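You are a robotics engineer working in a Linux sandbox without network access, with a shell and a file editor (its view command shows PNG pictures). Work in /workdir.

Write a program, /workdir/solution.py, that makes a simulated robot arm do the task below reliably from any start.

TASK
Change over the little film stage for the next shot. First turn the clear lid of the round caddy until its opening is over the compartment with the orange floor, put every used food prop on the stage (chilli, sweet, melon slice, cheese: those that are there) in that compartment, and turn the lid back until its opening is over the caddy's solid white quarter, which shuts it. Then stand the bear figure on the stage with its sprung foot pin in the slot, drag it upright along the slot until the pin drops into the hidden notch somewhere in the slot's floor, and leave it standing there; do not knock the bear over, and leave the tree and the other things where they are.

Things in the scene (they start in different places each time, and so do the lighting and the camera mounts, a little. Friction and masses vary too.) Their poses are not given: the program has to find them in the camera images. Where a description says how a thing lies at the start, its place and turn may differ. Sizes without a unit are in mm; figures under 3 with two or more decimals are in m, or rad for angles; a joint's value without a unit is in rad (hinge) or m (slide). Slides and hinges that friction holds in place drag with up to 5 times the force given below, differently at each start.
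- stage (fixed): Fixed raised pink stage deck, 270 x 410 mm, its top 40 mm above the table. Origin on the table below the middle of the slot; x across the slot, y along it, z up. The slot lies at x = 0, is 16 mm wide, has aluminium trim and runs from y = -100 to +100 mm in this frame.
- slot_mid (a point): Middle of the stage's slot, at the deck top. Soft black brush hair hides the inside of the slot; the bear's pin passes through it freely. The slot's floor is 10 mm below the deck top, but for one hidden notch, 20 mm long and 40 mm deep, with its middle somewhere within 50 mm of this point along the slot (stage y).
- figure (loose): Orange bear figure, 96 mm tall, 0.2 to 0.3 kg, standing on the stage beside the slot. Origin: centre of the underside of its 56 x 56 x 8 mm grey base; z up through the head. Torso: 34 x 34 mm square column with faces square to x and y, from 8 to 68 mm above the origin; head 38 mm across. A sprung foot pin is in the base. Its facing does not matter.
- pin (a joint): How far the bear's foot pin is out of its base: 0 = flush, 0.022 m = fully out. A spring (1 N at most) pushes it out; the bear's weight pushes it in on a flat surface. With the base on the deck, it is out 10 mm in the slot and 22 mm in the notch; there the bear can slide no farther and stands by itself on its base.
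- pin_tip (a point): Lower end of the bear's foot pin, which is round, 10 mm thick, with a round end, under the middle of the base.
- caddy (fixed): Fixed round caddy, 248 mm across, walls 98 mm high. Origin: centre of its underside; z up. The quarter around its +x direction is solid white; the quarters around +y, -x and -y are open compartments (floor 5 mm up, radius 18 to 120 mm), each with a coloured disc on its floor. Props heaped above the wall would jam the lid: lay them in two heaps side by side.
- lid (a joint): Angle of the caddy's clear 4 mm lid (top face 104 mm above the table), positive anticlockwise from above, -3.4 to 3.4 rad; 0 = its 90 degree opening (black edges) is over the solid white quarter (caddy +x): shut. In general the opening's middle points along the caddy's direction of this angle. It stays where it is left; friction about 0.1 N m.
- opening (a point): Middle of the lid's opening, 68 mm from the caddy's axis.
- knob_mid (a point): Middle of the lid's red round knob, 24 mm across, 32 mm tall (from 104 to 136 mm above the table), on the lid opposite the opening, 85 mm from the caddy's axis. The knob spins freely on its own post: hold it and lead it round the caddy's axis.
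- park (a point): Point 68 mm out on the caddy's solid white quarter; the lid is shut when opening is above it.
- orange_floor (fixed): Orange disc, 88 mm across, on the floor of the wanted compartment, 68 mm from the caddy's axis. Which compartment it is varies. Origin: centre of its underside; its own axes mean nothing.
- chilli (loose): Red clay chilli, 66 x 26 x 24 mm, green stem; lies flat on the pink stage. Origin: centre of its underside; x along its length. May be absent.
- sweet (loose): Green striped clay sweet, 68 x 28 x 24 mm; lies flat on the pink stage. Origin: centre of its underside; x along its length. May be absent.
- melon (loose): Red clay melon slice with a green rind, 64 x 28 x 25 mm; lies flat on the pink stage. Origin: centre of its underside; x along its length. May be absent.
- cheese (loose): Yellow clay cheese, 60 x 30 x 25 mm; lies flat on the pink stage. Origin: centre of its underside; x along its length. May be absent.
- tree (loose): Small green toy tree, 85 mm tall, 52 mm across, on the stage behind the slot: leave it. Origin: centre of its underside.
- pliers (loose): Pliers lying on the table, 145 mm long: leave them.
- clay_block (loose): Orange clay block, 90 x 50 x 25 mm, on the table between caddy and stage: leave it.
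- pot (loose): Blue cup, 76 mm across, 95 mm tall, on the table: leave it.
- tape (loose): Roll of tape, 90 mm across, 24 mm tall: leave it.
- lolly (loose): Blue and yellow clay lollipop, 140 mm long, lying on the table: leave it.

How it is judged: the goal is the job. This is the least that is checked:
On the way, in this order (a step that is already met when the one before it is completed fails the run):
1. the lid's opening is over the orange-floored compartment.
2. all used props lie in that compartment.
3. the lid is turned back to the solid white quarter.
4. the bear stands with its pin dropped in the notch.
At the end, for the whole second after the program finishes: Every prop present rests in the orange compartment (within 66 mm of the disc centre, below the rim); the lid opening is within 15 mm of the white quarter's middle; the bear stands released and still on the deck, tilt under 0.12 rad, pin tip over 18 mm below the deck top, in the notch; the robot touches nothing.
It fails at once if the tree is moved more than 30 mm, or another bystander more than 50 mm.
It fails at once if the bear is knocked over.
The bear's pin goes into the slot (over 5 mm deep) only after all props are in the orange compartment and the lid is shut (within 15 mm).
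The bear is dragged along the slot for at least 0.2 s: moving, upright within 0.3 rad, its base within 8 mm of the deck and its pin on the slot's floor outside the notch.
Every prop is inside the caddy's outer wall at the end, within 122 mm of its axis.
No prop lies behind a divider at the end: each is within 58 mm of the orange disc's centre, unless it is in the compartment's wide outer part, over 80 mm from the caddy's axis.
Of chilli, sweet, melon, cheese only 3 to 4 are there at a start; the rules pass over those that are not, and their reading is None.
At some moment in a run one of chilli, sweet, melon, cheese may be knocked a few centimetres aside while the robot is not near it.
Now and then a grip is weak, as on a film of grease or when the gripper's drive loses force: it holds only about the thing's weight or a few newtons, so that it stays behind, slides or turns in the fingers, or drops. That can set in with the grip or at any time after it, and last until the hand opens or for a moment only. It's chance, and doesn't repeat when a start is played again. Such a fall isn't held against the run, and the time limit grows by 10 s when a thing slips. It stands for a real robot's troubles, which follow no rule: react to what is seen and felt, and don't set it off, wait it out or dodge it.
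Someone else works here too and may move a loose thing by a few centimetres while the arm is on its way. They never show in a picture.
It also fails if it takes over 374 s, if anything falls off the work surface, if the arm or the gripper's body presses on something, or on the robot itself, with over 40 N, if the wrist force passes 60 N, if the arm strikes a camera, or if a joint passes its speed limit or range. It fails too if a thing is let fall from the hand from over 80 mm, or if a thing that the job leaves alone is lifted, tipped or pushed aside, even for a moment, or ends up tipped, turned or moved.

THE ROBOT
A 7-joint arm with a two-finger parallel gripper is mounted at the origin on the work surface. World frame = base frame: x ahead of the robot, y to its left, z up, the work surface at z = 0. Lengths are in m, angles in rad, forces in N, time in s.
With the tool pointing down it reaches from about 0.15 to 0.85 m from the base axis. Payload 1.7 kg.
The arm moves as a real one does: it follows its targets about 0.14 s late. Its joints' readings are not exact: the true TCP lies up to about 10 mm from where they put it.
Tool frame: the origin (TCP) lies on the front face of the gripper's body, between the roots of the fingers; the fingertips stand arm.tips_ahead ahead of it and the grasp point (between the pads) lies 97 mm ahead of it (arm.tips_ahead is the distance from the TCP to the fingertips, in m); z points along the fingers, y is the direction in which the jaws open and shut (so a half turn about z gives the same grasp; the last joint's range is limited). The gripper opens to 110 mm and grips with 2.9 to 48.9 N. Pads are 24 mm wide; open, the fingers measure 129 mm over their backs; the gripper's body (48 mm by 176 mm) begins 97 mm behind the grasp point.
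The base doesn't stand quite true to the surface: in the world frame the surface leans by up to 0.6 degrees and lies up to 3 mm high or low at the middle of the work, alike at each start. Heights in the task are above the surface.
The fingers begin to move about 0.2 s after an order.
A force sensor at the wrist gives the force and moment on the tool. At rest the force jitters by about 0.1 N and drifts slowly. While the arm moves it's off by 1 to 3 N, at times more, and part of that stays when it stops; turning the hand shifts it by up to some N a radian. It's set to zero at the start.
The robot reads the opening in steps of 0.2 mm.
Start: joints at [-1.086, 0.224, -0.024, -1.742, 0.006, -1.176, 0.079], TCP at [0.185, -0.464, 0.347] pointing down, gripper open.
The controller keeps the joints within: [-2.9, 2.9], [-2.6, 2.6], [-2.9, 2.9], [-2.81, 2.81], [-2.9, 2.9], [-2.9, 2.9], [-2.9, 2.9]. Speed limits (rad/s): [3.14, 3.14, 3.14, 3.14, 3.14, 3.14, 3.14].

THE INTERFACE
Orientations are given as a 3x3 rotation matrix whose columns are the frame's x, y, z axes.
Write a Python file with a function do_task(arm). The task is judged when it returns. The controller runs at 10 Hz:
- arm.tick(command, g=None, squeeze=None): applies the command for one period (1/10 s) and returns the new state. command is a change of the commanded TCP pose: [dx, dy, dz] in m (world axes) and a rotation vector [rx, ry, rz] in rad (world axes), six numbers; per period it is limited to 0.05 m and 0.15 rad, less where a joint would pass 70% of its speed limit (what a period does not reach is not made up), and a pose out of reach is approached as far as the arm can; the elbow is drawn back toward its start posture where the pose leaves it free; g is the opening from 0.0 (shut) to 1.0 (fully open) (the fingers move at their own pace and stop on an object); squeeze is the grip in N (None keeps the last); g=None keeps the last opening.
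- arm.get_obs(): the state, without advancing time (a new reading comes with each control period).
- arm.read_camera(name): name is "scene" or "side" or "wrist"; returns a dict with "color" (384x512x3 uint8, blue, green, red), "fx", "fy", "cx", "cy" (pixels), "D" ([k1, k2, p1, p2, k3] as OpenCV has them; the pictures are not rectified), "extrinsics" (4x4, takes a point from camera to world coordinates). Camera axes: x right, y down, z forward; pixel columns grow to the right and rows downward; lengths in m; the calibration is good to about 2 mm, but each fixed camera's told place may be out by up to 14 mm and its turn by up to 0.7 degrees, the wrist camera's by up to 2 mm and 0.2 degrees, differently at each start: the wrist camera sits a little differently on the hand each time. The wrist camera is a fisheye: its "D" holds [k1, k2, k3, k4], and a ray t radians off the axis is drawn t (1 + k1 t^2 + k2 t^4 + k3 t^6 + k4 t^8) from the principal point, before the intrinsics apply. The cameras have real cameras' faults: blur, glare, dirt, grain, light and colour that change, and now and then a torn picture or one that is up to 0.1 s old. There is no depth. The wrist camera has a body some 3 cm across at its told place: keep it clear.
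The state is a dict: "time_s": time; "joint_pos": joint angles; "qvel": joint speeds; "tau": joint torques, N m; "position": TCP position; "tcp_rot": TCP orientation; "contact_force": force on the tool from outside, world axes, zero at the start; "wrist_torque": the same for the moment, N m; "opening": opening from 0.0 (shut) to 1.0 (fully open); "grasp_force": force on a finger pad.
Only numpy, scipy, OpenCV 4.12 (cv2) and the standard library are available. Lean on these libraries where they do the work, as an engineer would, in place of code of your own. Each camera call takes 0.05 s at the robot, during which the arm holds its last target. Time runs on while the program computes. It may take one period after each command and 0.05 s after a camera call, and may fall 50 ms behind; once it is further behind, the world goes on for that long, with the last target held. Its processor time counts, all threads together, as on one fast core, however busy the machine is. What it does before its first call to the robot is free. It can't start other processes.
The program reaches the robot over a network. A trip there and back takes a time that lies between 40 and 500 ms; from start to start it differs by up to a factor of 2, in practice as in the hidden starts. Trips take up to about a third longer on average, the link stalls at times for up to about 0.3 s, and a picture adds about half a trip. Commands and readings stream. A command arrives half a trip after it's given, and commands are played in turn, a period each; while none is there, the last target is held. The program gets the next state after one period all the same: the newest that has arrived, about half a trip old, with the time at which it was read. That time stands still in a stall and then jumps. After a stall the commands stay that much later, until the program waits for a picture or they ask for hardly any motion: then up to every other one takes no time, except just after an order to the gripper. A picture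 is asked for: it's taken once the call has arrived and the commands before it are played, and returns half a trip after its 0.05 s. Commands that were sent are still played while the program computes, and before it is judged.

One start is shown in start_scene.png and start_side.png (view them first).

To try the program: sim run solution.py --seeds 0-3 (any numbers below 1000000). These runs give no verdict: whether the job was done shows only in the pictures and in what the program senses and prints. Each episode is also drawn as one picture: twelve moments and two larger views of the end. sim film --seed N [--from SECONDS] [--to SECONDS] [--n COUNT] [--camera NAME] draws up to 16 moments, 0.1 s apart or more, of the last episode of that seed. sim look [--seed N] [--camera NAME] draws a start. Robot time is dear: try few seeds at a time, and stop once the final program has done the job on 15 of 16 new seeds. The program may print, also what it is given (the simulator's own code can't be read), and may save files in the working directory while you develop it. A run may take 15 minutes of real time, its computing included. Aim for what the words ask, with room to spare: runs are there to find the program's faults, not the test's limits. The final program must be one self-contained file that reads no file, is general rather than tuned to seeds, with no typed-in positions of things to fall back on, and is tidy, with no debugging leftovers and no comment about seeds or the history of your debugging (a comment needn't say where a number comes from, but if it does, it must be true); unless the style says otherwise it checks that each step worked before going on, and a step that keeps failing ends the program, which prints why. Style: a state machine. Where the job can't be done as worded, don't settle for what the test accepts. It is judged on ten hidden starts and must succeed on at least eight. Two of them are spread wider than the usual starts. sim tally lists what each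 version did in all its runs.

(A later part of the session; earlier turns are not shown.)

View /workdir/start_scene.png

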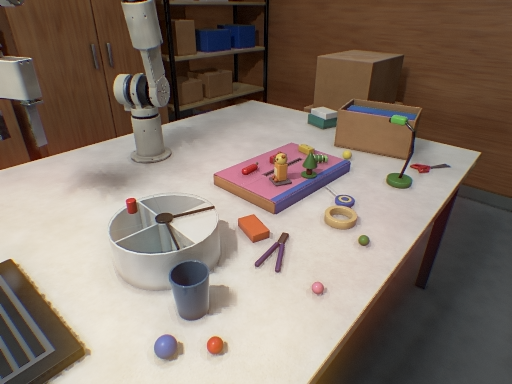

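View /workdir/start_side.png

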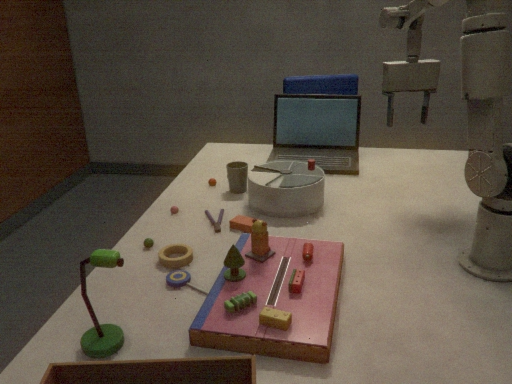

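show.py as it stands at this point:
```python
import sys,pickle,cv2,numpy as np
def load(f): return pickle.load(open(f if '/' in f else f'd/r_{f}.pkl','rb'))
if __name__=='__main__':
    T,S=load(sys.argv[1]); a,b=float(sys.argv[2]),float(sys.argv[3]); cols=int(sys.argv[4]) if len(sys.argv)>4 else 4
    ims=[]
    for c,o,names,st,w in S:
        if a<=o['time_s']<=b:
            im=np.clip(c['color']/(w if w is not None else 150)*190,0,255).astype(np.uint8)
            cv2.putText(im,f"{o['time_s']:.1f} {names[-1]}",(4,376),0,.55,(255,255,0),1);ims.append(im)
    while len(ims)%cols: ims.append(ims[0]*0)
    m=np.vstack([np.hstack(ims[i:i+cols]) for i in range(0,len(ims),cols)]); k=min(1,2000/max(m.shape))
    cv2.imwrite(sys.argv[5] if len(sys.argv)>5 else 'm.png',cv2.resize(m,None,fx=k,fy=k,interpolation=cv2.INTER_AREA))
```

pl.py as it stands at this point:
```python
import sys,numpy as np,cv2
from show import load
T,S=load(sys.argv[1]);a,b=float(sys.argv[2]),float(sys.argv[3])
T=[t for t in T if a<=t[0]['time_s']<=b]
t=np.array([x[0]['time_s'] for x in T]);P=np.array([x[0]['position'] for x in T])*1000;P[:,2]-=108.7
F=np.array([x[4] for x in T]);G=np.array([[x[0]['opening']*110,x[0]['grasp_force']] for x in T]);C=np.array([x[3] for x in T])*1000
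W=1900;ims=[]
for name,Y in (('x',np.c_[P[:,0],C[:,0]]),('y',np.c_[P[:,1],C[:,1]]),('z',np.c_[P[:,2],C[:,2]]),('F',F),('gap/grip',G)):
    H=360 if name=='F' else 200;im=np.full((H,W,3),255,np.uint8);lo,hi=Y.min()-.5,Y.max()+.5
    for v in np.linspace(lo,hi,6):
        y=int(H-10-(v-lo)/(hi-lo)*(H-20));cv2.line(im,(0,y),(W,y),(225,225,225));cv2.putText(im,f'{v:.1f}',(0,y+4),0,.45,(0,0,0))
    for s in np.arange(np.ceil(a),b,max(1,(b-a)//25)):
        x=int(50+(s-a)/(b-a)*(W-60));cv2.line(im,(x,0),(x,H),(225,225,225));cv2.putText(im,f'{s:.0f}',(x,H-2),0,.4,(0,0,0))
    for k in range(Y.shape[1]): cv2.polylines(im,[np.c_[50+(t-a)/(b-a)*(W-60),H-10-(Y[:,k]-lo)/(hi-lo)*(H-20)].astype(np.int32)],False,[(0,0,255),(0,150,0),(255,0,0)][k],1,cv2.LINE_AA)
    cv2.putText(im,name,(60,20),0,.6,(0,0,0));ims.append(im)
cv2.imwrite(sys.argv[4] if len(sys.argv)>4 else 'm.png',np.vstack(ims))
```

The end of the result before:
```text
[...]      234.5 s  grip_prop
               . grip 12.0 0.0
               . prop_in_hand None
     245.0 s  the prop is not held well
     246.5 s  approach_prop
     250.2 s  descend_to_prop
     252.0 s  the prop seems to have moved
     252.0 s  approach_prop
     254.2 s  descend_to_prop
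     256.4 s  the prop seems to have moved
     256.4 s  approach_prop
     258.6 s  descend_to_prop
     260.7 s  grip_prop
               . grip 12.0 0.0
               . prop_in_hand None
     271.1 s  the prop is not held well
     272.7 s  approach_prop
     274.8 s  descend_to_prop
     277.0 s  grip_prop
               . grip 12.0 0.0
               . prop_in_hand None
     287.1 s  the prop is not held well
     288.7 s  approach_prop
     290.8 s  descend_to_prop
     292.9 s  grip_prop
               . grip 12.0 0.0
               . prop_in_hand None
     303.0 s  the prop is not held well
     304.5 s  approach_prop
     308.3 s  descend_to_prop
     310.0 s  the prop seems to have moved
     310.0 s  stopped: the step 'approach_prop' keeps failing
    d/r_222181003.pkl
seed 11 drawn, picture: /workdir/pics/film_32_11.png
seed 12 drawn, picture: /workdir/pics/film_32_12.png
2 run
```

```bash
cd /workdir; python3 show.py 222212099 130 200 4; python3 show.py 222181003 70 112 4 m2.png; sim film --seed 11 --from 181 --to 186 --n 6 --camera wrist;  python3 pl.py 222212099 150 190 m3.png
```

View /workdir/m.png

View /workdir/m2.png

View /workdir/m3.png

```text
picture: /workdir/pics/part_0_11.png
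```

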